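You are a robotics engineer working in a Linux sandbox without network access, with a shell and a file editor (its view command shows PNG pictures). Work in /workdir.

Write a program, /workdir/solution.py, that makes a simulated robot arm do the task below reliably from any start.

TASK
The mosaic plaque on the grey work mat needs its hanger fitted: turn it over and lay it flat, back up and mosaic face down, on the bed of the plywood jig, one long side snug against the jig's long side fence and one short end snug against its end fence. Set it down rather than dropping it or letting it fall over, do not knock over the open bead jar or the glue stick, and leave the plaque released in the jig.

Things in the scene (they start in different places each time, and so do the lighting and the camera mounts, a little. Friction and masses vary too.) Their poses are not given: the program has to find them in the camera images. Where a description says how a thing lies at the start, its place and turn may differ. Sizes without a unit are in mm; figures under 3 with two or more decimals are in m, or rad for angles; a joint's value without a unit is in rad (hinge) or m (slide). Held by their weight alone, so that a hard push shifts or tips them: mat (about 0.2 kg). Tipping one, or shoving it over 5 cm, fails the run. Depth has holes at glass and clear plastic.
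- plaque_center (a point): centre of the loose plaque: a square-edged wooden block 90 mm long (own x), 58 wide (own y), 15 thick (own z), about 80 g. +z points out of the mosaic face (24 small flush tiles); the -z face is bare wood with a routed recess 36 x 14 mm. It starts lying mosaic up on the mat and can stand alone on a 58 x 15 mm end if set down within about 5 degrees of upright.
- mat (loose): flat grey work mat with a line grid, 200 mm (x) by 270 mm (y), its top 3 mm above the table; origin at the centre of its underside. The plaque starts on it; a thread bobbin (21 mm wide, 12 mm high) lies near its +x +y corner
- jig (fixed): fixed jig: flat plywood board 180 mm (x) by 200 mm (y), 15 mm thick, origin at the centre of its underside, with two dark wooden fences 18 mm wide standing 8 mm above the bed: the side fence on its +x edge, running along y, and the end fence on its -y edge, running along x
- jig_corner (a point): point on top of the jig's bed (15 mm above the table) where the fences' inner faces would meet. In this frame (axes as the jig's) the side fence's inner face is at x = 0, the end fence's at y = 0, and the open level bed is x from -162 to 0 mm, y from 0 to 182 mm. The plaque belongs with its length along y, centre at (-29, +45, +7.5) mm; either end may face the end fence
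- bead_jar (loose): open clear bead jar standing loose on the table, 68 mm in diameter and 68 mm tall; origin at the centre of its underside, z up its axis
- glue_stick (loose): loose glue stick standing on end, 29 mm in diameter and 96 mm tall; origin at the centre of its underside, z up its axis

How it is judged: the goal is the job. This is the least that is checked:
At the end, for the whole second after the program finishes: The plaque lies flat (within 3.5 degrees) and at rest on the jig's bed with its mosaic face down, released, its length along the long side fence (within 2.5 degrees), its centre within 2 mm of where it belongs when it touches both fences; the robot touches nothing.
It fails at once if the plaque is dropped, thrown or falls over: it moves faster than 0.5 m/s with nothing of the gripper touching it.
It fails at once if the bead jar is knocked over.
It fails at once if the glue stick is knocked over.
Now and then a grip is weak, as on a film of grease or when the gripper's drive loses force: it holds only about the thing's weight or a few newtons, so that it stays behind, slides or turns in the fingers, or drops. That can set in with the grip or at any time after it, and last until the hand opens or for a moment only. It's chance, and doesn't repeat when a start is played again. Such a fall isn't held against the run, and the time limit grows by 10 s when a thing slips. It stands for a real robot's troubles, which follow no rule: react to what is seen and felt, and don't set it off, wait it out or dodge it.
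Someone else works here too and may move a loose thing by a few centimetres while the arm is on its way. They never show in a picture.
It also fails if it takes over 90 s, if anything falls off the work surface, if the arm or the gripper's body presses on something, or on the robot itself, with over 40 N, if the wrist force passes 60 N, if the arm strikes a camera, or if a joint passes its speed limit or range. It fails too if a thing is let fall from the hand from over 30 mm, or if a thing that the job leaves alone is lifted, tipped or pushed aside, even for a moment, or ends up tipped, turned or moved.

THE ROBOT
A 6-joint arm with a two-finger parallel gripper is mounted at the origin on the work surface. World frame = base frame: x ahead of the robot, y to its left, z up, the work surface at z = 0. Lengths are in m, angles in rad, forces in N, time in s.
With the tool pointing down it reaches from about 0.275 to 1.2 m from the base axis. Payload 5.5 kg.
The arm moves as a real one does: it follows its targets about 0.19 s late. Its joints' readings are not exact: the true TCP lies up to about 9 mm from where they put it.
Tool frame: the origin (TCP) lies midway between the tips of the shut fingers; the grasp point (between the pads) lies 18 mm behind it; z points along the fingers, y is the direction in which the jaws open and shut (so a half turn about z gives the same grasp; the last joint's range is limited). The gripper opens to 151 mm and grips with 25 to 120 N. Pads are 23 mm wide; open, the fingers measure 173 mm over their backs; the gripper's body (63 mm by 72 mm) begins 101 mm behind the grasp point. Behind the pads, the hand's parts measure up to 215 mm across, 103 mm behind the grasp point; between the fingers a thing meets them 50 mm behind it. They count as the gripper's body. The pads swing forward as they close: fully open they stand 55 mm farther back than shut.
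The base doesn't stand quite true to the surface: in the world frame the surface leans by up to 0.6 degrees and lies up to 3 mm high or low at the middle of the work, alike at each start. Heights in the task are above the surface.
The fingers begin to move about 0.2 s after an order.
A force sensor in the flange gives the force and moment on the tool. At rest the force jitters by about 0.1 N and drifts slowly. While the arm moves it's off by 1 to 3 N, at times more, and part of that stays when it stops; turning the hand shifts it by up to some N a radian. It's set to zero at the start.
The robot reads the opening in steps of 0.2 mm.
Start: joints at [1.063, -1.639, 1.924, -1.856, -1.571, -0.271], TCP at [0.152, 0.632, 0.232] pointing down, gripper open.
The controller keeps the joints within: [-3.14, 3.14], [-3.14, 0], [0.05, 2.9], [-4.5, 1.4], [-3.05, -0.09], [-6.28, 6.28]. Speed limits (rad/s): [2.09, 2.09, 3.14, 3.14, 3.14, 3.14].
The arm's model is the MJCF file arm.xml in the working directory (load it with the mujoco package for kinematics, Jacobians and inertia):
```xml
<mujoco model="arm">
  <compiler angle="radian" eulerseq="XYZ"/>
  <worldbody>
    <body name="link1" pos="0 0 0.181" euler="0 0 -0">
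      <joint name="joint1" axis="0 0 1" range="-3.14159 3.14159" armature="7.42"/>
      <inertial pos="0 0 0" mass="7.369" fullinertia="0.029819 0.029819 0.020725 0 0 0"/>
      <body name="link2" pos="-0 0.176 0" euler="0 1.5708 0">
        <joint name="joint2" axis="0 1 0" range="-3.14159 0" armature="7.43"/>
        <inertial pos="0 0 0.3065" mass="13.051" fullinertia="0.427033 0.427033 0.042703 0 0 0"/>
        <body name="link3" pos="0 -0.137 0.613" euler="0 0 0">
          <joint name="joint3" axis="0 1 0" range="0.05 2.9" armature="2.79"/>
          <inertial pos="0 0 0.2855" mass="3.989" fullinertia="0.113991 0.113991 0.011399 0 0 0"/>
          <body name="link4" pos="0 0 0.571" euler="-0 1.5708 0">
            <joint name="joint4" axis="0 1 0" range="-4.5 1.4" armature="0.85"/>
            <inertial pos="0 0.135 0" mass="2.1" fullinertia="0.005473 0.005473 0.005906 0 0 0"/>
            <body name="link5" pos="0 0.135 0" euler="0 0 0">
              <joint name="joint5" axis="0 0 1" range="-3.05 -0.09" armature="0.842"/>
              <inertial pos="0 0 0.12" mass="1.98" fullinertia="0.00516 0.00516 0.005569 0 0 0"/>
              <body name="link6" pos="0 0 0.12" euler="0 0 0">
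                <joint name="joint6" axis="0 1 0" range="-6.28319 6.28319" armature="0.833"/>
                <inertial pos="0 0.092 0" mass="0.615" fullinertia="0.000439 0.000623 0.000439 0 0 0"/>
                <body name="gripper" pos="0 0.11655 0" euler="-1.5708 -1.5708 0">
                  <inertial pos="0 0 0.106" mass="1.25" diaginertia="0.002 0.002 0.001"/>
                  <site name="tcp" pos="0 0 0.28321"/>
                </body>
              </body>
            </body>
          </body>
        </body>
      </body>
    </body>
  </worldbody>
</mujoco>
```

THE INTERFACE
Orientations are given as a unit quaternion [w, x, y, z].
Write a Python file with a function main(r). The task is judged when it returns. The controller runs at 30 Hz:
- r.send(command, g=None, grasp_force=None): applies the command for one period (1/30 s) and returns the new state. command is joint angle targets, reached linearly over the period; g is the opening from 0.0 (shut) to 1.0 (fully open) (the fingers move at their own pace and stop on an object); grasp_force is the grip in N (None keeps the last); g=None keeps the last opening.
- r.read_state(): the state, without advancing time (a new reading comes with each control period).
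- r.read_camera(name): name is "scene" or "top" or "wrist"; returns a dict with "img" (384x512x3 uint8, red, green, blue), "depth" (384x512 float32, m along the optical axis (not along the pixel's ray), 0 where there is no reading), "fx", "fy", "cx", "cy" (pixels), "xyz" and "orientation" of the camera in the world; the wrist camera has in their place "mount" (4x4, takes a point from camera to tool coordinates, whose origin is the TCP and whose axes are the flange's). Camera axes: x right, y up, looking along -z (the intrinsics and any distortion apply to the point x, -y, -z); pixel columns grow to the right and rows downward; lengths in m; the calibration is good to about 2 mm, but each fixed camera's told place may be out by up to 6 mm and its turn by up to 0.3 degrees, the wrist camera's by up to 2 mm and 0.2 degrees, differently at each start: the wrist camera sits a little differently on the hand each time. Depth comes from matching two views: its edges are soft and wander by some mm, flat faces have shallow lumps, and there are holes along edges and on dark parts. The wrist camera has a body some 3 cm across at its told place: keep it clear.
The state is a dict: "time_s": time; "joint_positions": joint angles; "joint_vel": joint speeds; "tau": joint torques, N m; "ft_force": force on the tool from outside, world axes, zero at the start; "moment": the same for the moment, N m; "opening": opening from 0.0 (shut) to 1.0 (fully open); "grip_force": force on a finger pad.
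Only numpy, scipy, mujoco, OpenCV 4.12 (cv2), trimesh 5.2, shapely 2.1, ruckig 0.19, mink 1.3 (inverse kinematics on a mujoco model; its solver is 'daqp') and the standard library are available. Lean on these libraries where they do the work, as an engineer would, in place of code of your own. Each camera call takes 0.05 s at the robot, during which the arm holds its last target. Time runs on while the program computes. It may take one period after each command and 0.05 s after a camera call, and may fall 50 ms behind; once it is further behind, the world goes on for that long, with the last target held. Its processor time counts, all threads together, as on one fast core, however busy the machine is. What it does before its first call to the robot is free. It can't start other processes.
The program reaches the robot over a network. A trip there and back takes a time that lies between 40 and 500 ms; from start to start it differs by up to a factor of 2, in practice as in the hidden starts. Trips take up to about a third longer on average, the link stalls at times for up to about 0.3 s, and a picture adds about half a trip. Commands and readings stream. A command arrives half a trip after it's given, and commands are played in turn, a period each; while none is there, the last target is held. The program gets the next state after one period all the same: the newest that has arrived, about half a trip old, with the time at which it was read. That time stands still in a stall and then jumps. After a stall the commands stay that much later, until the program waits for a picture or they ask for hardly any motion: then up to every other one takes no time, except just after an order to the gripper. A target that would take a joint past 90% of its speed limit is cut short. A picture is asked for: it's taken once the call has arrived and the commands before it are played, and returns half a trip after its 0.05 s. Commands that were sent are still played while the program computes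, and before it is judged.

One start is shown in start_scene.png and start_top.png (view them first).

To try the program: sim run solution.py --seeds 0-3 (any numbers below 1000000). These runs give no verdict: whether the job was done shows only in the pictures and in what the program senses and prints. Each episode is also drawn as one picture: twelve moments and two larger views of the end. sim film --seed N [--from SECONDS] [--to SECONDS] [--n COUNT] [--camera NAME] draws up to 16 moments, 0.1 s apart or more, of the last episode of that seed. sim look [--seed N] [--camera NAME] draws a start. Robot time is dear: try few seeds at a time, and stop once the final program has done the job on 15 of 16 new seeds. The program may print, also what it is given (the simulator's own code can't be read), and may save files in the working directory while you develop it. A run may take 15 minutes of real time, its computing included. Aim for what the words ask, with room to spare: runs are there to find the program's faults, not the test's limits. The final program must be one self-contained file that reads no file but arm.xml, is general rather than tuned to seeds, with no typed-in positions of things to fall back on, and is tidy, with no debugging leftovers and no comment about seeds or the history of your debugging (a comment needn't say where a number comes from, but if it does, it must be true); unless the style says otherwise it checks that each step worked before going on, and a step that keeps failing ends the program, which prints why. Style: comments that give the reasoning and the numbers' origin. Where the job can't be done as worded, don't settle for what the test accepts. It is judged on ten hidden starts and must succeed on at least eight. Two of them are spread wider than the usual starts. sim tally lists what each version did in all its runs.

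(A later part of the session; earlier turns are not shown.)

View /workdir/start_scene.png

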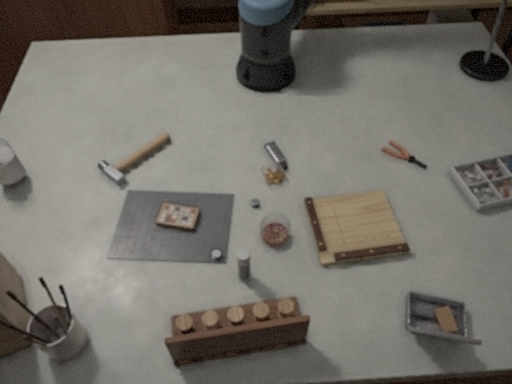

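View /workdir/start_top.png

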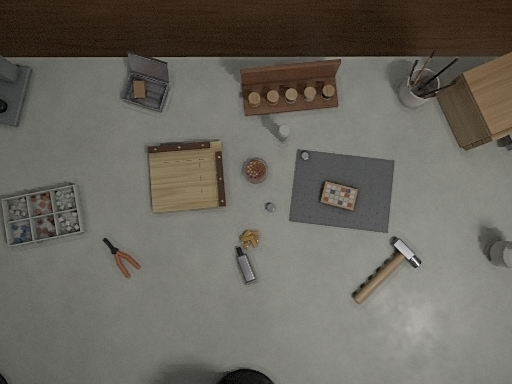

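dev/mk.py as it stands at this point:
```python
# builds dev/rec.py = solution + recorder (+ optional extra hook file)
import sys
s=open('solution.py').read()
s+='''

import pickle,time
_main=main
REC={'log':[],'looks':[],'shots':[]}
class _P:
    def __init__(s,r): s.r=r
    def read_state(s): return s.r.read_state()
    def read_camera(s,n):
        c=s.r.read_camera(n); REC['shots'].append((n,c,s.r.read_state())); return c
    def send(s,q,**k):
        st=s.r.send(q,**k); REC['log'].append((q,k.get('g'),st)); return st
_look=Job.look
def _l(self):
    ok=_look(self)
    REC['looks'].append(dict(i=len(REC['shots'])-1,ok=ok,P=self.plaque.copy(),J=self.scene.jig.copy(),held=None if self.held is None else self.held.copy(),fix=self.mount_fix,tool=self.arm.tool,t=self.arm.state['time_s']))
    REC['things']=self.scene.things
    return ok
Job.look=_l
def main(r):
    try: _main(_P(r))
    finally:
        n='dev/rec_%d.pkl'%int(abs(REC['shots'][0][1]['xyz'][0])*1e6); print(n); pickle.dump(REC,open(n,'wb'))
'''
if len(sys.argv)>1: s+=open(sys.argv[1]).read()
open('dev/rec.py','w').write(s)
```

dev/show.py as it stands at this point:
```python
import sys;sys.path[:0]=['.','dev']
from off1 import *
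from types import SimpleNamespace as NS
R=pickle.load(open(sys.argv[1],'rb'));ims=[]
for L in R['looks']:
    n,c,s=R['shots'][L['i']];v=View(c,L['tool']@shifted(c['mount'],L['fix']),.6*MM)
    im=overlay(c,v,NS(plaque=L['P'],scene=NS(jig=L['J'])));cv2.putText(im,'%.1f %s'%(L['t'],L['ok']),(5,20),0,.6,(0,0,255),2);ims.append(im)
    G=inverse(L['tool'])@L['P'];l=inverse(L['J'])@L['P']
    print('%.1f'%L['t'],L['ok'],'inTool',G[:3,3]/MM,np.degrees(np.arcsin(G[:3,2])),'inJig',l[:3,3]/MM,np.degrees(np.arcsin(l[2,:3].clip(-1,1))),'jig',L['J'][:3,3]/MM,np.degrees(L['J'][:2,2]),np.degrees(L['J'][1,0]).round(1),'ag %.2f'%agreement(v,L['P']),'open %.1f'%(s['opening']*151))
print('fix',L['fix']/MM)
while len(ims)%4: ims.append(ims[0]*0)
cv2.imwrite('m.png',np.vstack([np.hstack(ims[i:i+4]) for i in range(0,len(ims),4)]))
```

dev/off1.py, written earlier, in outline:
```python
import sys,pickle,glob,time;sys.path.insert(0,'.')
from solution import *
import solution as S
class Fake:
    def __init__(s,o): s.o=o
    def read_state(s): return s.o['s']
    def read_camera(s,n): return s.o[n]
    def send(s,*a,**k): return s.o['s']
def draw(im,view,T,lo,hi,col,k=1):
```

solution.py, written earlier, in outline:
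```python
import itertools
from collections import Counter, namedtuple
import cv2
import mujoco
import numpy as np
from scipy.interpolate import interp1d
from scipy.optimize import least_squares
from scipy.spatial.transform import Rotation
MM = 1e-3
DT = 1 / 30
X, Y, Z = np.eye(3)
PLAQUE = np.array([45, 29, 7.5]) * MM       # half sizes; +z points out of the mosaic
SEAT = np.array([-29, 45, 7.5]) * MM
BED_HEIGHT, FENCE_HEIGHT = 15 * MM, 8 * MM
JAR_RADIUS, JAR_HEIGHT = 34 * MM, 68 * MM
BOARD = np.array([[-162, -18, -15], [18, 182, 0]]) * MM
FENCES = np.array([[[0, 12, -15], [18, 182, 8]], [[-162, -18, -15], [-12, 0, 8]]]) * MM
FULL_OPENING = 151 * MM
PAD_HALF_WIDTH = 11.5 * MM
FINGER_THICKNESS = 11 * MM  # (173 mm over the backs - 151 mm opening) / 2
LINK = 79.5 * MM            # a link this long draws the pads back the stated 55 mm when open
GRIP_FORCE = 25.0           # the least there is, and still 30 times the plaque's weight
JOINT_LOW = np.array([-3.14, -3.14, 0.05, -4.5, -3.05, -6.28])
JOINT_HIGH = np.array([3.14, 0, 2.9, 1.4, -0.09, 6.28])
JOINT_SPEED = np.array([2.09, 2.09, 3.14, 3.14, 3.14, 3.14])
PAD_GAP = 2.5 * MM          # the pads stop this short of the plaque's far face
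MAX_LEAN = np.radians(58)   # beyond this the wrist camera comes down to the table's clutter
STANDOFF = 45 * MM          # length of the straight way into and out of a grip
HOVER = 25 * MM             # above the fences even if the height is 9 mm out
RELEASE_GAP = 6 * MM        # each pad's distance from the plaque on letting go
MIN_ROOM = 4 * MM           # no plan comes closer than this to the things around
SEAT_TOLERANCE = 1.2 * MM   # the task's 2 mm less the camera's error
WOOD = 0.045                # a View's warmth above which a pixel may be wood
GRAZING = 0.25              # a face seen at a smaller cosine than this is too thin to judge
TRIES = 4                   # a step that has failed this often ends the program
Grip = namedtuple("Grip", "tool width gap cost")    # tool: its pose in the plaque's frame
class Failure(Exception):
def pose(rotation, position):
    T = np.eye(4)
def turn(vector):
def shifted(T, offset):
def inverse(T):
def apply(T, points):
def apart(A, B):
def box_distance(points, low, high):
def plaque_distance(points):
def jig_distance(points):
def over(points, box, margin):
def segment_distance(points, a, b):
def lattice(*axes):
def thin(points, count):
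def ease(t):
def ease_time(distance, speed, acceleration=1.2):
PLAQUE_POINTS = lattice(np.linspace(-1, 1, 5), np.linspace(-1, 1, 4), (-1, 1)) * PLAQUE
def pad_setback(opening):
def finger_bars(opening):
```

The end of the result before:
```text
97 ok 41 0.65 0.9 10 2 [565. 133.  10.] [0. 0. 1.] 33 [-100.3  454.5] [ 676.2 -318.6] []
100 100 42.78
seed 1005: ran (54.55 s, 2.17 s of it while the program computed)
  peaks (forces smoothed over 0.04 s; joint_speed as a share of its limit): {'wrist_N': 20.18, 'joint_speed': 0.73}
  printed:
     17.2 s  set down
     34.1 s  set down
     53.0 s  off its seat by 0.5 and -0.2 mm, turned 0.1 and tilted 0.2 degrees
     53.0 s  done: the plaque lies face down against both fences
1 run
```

```bash
cd /workdir; sim run solution.py --seeds 2000-2007 | grep -v -e drawn -e printed
```

```text
seed 2000: ran (47.86 s, 2.84 s of it while the program computed)
  peaks (forces smoothed over 0.04 s; joint_speed as a share of its limit): {'wrist_N': 15.68, 'joint_speed': 0.66}
     15.8 s  set down
     30.7 s  set down
     46.3 s  off its seat by 0.7 and -0.7 mm, turned 0.0 and tilted 0.4 degrees
     46.3 s  done: the plaque lies face down against both fences
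seed 2001: ran (51.58 s, 3.22 s of it while the program computed)
  peaks (forces smoothed over 0.04 s; joint_speed as a share of its limit): {'wrist_N': 13.81, 'joint_speed': 0.72}
     17.4 s  set down
     34.9 s  set down
     50.1 s  off its seat by 0.6 and -1.0 mm, turned 0.1 and tilted 0.3 degrees
     50.1 s  done: the plaque lies face down against both fences
seed 2002: ran (50.07 s, 2.69 s of it while the program computed)
  peaks (forces smoothed over 0.04 s; joint_speed as a share of its limit): {'wrist_N': 17.17, 'joint_speed': 0.67}
     18.0 s  set down
     33.7 s  set down
     48.6 s  off its seat by 0.2 and -0.6 mm, turned -0.3 and tilted 0.2 degrees
     48.6 s  done: the plaque lies face down against both fences
seed 2003: ran (62.36 s, 3.68 s of it while the program computed)
  peaks (forces smoothed over 0.04 s; joint_speed as a share of its limit): {'wrist_N': 17.02, 'joint_speed': 0.73}
      9.1 s  the plaque slipped out of the fingers
     28.9 s  set down
     45.1 s  set down
     60.8 s  off its seat by 0.2 and -0.4 mm, turned 0.1 and tilted 0.2 degrees
     60.8 s  done: the plaque lies face down against both fences
seed 2004: ran (48.47 s, 2.4 s of it while the program computed)
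  peaks (forces smoothed over 0.04 s; joint_speed as a share of its limit): {'wrist_N': 14.33, 'joint_speed': 0.72}
     16.4 s  set down
     32.0 s  set down
     46.9 s  off its seat by 0.6 and -0.1 mm, turned 0.1 and tilted 0.1 degrees
     46.9 s  done: the plaque lies face down against both fences
seed 2005: ran (56.34 s, 2.56 s of it while the program computed)
  peaks (forces smoothed over 0.04 s; joint_speed as a share of its limit): {'wrist_N': 15.33, 'joint_speed': 0.73}
     14.9 s  the plaque is not over its place
     20.4 s  set down
     38.0 s  set down
     54.9 s  off its seat by 0.7 and -0.5 mm, turned 0.1 and tilted 0.1 degrees
     54.9 s  done: the plaque lies face down against both fences
seed 2006: ran (62.94 s, 3.36 s of it while the program computed)
  peaks (forces smoothed over 0.04 s; joint_speed as a share of its limit): {'wrist_N': 13.63, 'joint_speed': 0.73}
     17.2 s  set down
     26.0 s  the plaque slid in the fingers as it was lifted
     31.5 s  set down
     45.6 s  set down
     61.5 s  off its seat by 0.7 and -0.7 mm, turned 0.4 and tilted 0.0 degrees
     61.5 s  done: the plaque lies face down against both fences
seed 2007: ran (47.84 s, 2.66 s of it while the program computed)
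  peaks (forces smoothed over 0.04 s; joint_speed as a share of its limit): {'wrist_N': 13.49, 'joint_speed': 0.68}
     15.4 s  set down
     31.5 s  set down
     46.4 s  off its seat by 0.8 and -0.7 mm, turned -0.0 and tilted 0.1 degrees
     46.4 s  done: the plaque lies face down against both fences
8 run
```

```bash
cd /workdir; sim run solution.py --seeds 2008-2015 | grep -v -e drawn -e printed; sim film --seed 2003 --from 6 --to 19 --n 12 --camera wrist;  sim film --seed 2006 --from 23 --to 36 --n 12 --camera wrist; sim film --seed 2005 --from 9 --to 22 --n 12
```

```text
seed 2008: ran (50.57 s, 3.13 s of it while the program computed)
  peaks (forces smoothed over 0.04 s; joint_speed as a share of its limit): {'wrist_N': 12.64, 'joint_speed': 0.72}
     17.3 s  set down
     34.1 s  set down
     49.0 s  off its seat by 0.5 and -0.9 mm, turned 0.1 and tilted 0.0 degrees
     49.0 s  done: the plaque lies face down against both fences
seed 2009: ran (53.91 s, 2.84 s of it while the program computed)
  peaks (forces smoothed over 0.04 s; joint_speed as a share of its limit): {'wrist_N': 16.54, 'joint_speed': 0.73}
     18.1 s  set down
     35.5 s  set down
     52.4 s  off its seat by 0.5 and -0.3 mm, turned -0.2 and tilted 0.2 degrees
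     52.4 s  done: the plaque lies face down against both fences
seed 2010: ran (51.33 s, 2.52 s of it while the program computed)
  peaks (forces smoothed over 0.04 s; joint_speed as a share of its limit): {'wrist_N': 20.51, 'joint_speed': 0.73}
     18.2 s  set down
     34.3 s  set down
     49.8 s  off its seat by 0.1 and -0.3 mm, turned -0.0 and tilted 0.1 degrees
     49.8 s  done: the plaque lies face down against both fences
seed 2011: ran (49.56 s, 2.46 s of it while the program computed)
  peaks (forces smoothed over 0.04 s; joint_speed as a share of its limit): {'wrist_N': 16.95, 'joint_speed': 0.73}
     16.4 s  set down
     32.7 s  set down
     48.1 s  off its seat by 0.5 and -0.8 mm, turned 0.1 and tilted 0.1 degrees
     48.1 s  done: the plaque lies face down against both fences
seed 2012: ran (26.53 s, 2.03 s of it while the program computed)
  peaks (forces smoothed over 0.04 s; joint_speed as a share of its limit): {'wrist_N': 6.96, 'joint_speed': 0.72}
     17.6 s  set down
     20.9 s  the plaque is not where it was expected
     25.1 s  giving up: there is no room for the hand to grip the plaque
seed 2013: ran (50.74 s, 2.7 s of it while the program computed)
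  peaks (forces smoothed over 0.04 s; joint_speed as a share of its limit): {'wrist_N': 15.62, 'joint_speed': 0.69}
     17.4 s  set down
     34.0 s  set down
     49.3 s  off its seat by 0.3 and -0.5 mm, turned 0.2 and tilted 0.2 degrees
     49.3 s  done: the plaque lies face down against both fences
seed 2014: ran (52.28 s, 2.73 s of it while the program computed)
  peaks (forces smoothed over 0.04 s; joint_speed as a share of its limit): {'wrist_N': 20.34, 'joint_speed': 0.72}
     17.3 s  set down
     35.3 s  set down
     50.8 s  off its seat by 0.5 and -0.6 mm, turned 0.2 and tilted 0.2 degrees
     50.8 s  done: the plaque lies face down against both fences
seed 2015: ran (54.02 s, 2.6 s of it while the program computed)
  peaks (forces smoothed over 0.04 s; joint_speed as a share of its limit): {'wrist_N': 17.81, 'joint_speed': 0.73}
     13.5 s  the plaque is not over its place
     19.3 s  set down
     36.6 s  set down
     52.5 s  off its seat by 0.2 and -0.8 mm, turned 0.2 and tilted 0.1 degrees
     52.5 s  done: the plaque lies face down against both fences
8 run
picture: /workdir/pics/part_2_2003.png
picture: /workdir/pics/part_3_2006.png
picture: /workdir/pics/part_4_2005.png
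```

```bash
cd /workdir; sim film --seed 2012 --from 15 --to 26 --n 16 --camera wrist; ls pics/*2012*
```

View /workdir/pics/part_5_2012.png

View /workdir/pics/part_2_2003.png

View /workdir/pics/part_3_2006.png

View /workdir/pics/part_4_2005.png

```text
picture: /workdir/pics/part_5_2012.png
pics/film_62_2012.png
pics/part_5_2012.png
```

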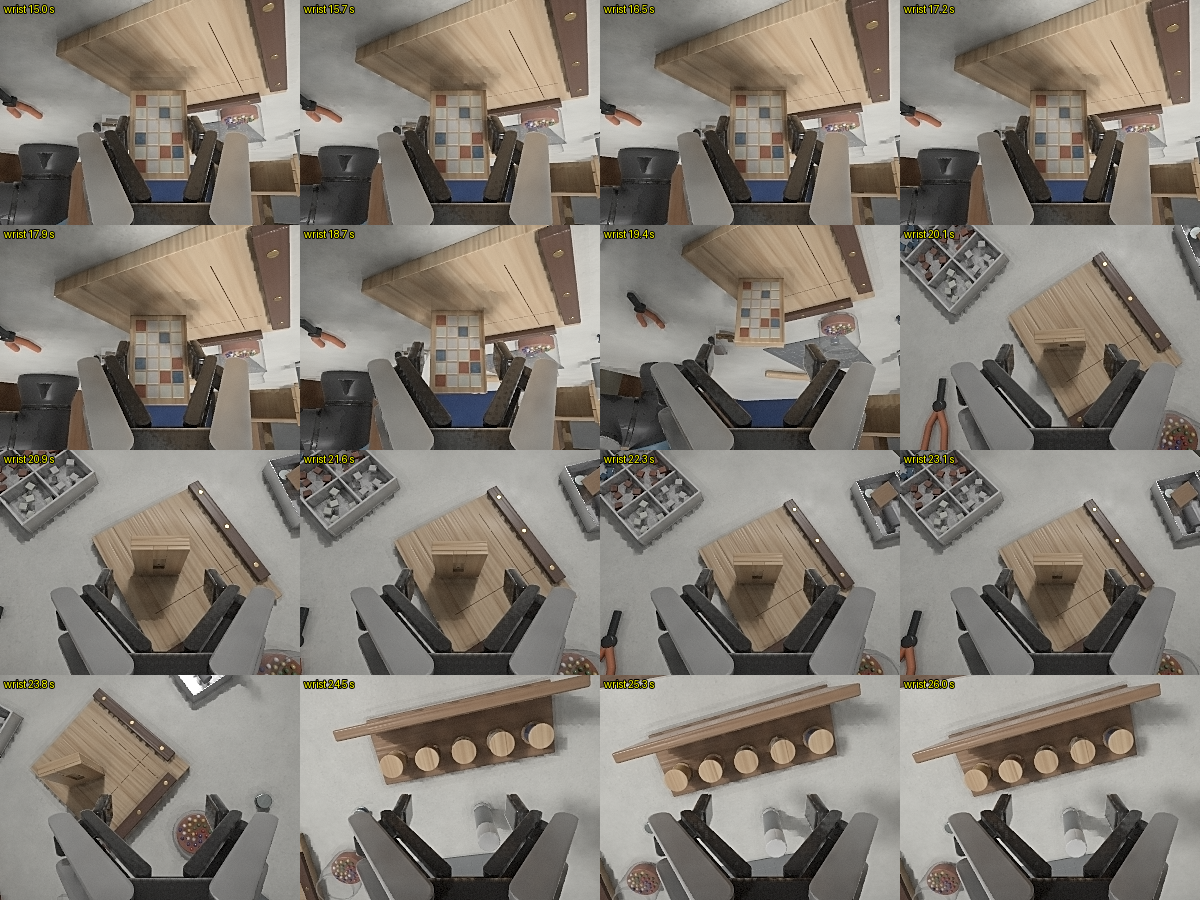

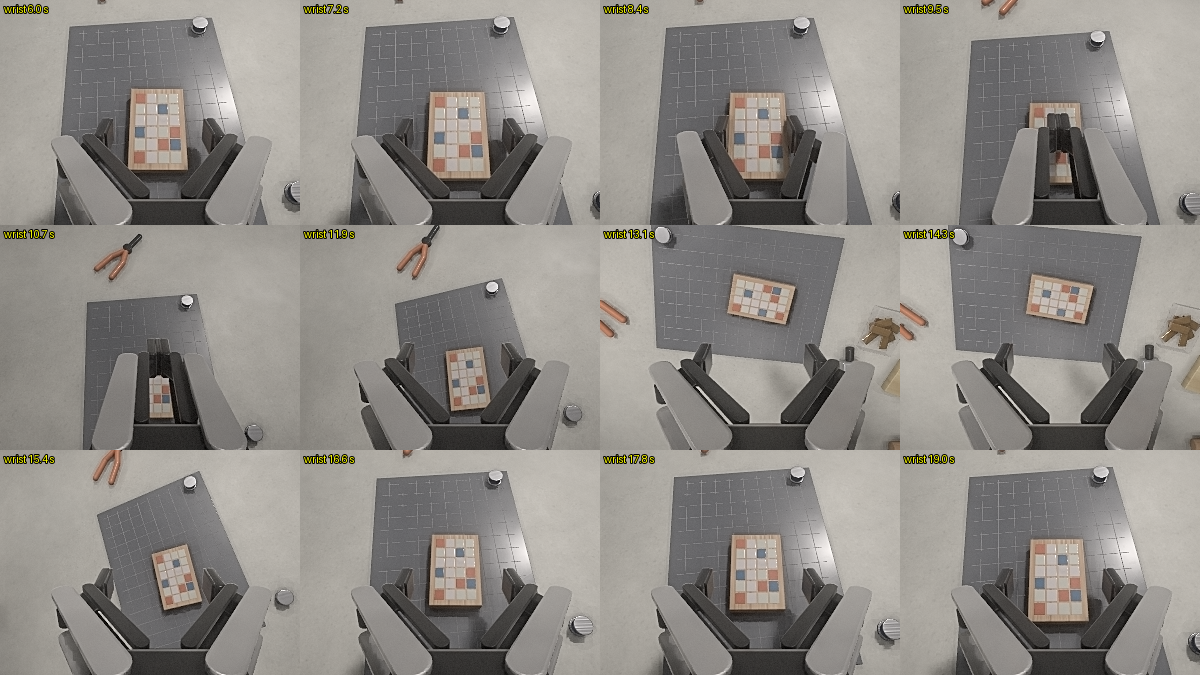

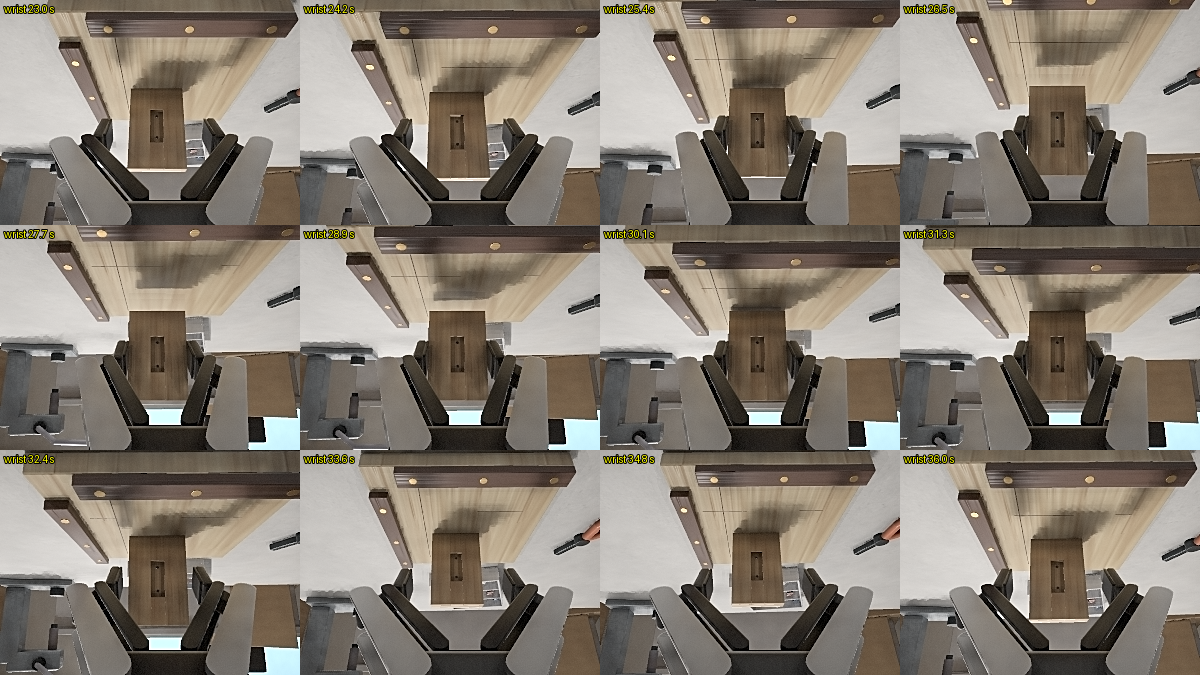

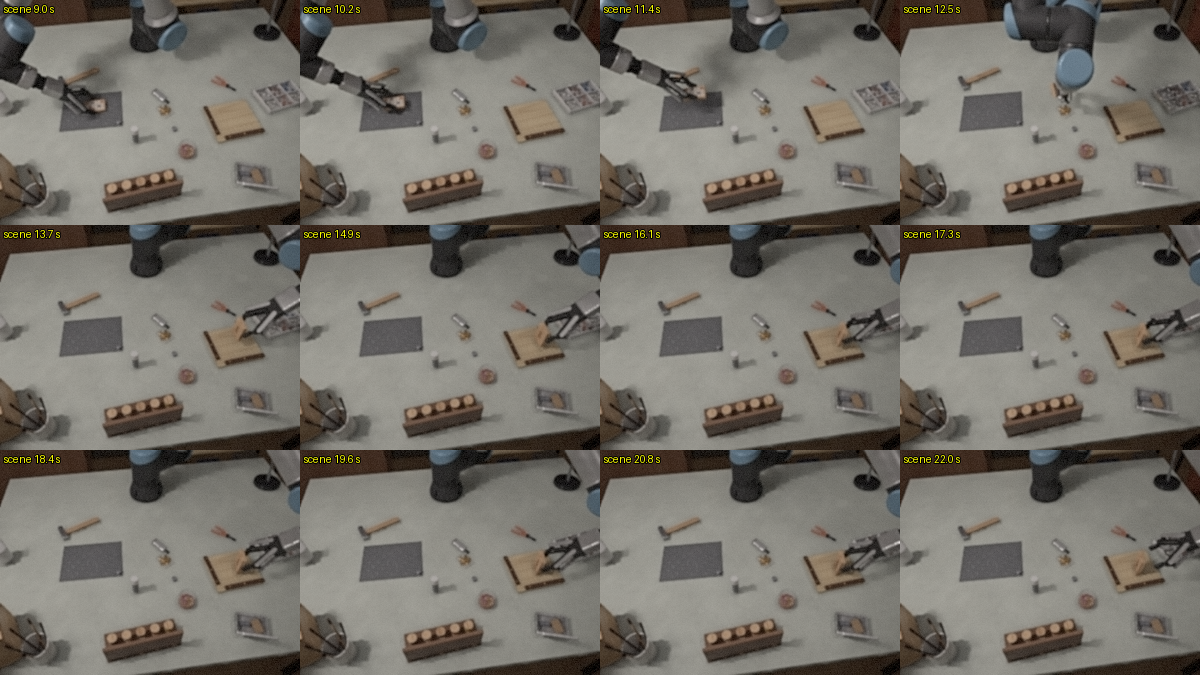

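```bash
cd /workdir; python dev/mk.py; sim run dev/rec.py --seeds 2012 | grep -v drawn
```

```text
seed 2012: ran (48.4 s, 2.56 s of it while the program computed)
  peaks (forces smoothed over 0.04 s; joint_speed as a share of its limit): {'wrist_N': 14.07, 'joint_speed': 0.72}
  printed:
     17.6 s  set down
     33.0 s  set down
     47.0 s  off its seat by 0.3 and -0.6 mm, turned 0.1 and tilted 0.1 degrees
     47.0 s  done: the plaque lies face down against both fences
    dev/rec_466557.pkl
1 run
```

```bash
cd /workdir; python dev/show.py dev/rec_466557.pkl; cat > dev/a7.py <<'E'
import sys;sys.path[:0]=['.','dev']
from off1 import *
import solution as S
R=pickle.load(open('dev/rec_466557.pkl','rb'));ims=[]
for L in R['looks'][5:9]:
    n,c,s=R['shots'][L['i']];v=View(c,L['tool']@shifted(c['mount'],L['fix']),.6*MM)
    l=apply(inverse(L['P']),v.points);d=plaque_distance(l)
    im=cv2.applyColorMap(np.clip((v.image(d)+.005)/.01*255,0,255).astype('u1'),cv2.COLORMAP_TURBO);im[~v.image(v.good)]//=2;im[c['depth']==0]=0
    ims.append(cv2.resize(np.vstack([im[110:330,180:380],c['img'][110:330,180:380,::-1]]),None,fx=2.5,fy=2.5,interpolation=0));print(squareness(v,L['P']),agreement(v,L['P']))
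cv2.imwrite('m.png',np.hstack(ims))
E
python dev/a7.py
```

View /workdir/m.png

```text
4.8 True inTool [-8.8  5.3 33.1] [ 38.8  -4.1 -50.9] inJig [-136.3 -318.7   -5.2] [-0.3 -1.3 88.7] jig [681.6 191.4  18.2] [ 0.5 -0. ] -1.9 ag 1.00 open 88.0
6.8 True inTool [-7.3 -0.   5.3] [ 38.1   0.2 -51.9] inJig [-136.3 -318.5   -5.1] [-0.4 -1.1 88.8] jig [681.6 191.4  18.3] [ 0.5 -0. ] -1.9 ag 0.99 open 88.0
9.6 True inTool [-7.8  0.  -8.7] [ 37.8  -0.2 -52.2] inJig [-136.6 -318.8   19.8] [-0.3 -1.2 88.7] jig [681.6 191.4  18.1] [ 0.5 -0. ] -1.9 ag 0.99 open 56.9
13.0 True inTool [-7.4 -0.2 -8.5] [ 37.8  -0.2 -52.2] inJig [-112.5   95.    68.6] [-88.8   0.7  -1. ] jig [690.  191.4  20.8] [-0.7 -0.4] -2.0 ag 0.98 open 56.9
17.6 True inTool [-7.2 -0.3 -8.3] [ 37.8  -0.  -52.2] inJig [-105.3   94.7   44.9] [-89.2  -0.8  -0. ] jig [689.9 191.5  20.8] [-0.8 -0.4] -2.2 ag 1.00 open 56.9
21.0 True inTool [ 3.5  2.3 36.1] [51.1 -0.9 38.9] inJig [-104.6   94.8   41.8] [-89.4   0.3  -0.5] jig [689.8 187.4  22.1] [-0.9  0.1] -1.9 ag 0.72 open 88.0
23.1 True inTool [ 9.  -0.4  3.9] [45.4  0.3 44.6] inJig [-104.8   94.2   44. ] [-89.2   0.8  -0.1] jig [689.7 188.   21.6] [-0.9  0.2] -2.0 ag 0.84 open 88.0
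26.0 True inTool [  9.5   0.4 -10.2] [44.9  0.3 45.1] inJig [-103.9   94.8   70.5] [-89.6  -0.4  -0.2] jig [689.8 187.4  21.9] [-0.9  0.2] -1.9 ag 0.99 open 56.9
28.2 True inTool [  9.7  -0.2 -10.1] [44.9  0.2 45.1] inJig [-53.3  51.1  31.8] [  0.4  -0.5 -89.3] jig [689.8 190.5  21.7] [-0.7 -0.3] -2.0 ag 0.99 open 56.9
33.0 True inTool [ 8.   1.  -8.5] [44.7  0.  45.3] inJig [-52.   49.2   7.7] [  0.2  -0.  -89.8] jig [690.1 193.   21.8] [-0.7 -0.3] -1.9 ag 0.88 open 56.9
36.0 True inTool [37.9  0.3 50.7] [ 0.2  0.1 89.8] inJig [-52.4  52.    7.5] [ -0.    0.1 -89.9] jig [690.3 189.8  23.2] [-1.  -0.1] -2.0 ag 1.00 open 0.0
41.4 True inTool [46.1  0.5 22.5] [-0.   0.  89.9] inJig [-28.7  51.5   7.5] [  0.1   0.1 -89.9] jig [689.5 189.8  23.1] [-1.  -0.1] -2.1 ag 1.00 open -0.0
47.0 True inTool [46.9  0.9 30.1] [ 0.  -0.1 89.9] inJig [-28.7  44.4   7.5] [ -0.1   0.  -89.9] jig [689.5 189.6  23. ] [-1.  -0.2] -2.1 ag 1.00 open 0.0
fix [ 0.8  0.8 -0. ]
-0.33564065160576 0.7189542483660132
-0.40755870959098733 0.8359133126934984
-0.39896034311313083 0.9888505119797901
-0.3985395916069322 0.9944248253605993
```

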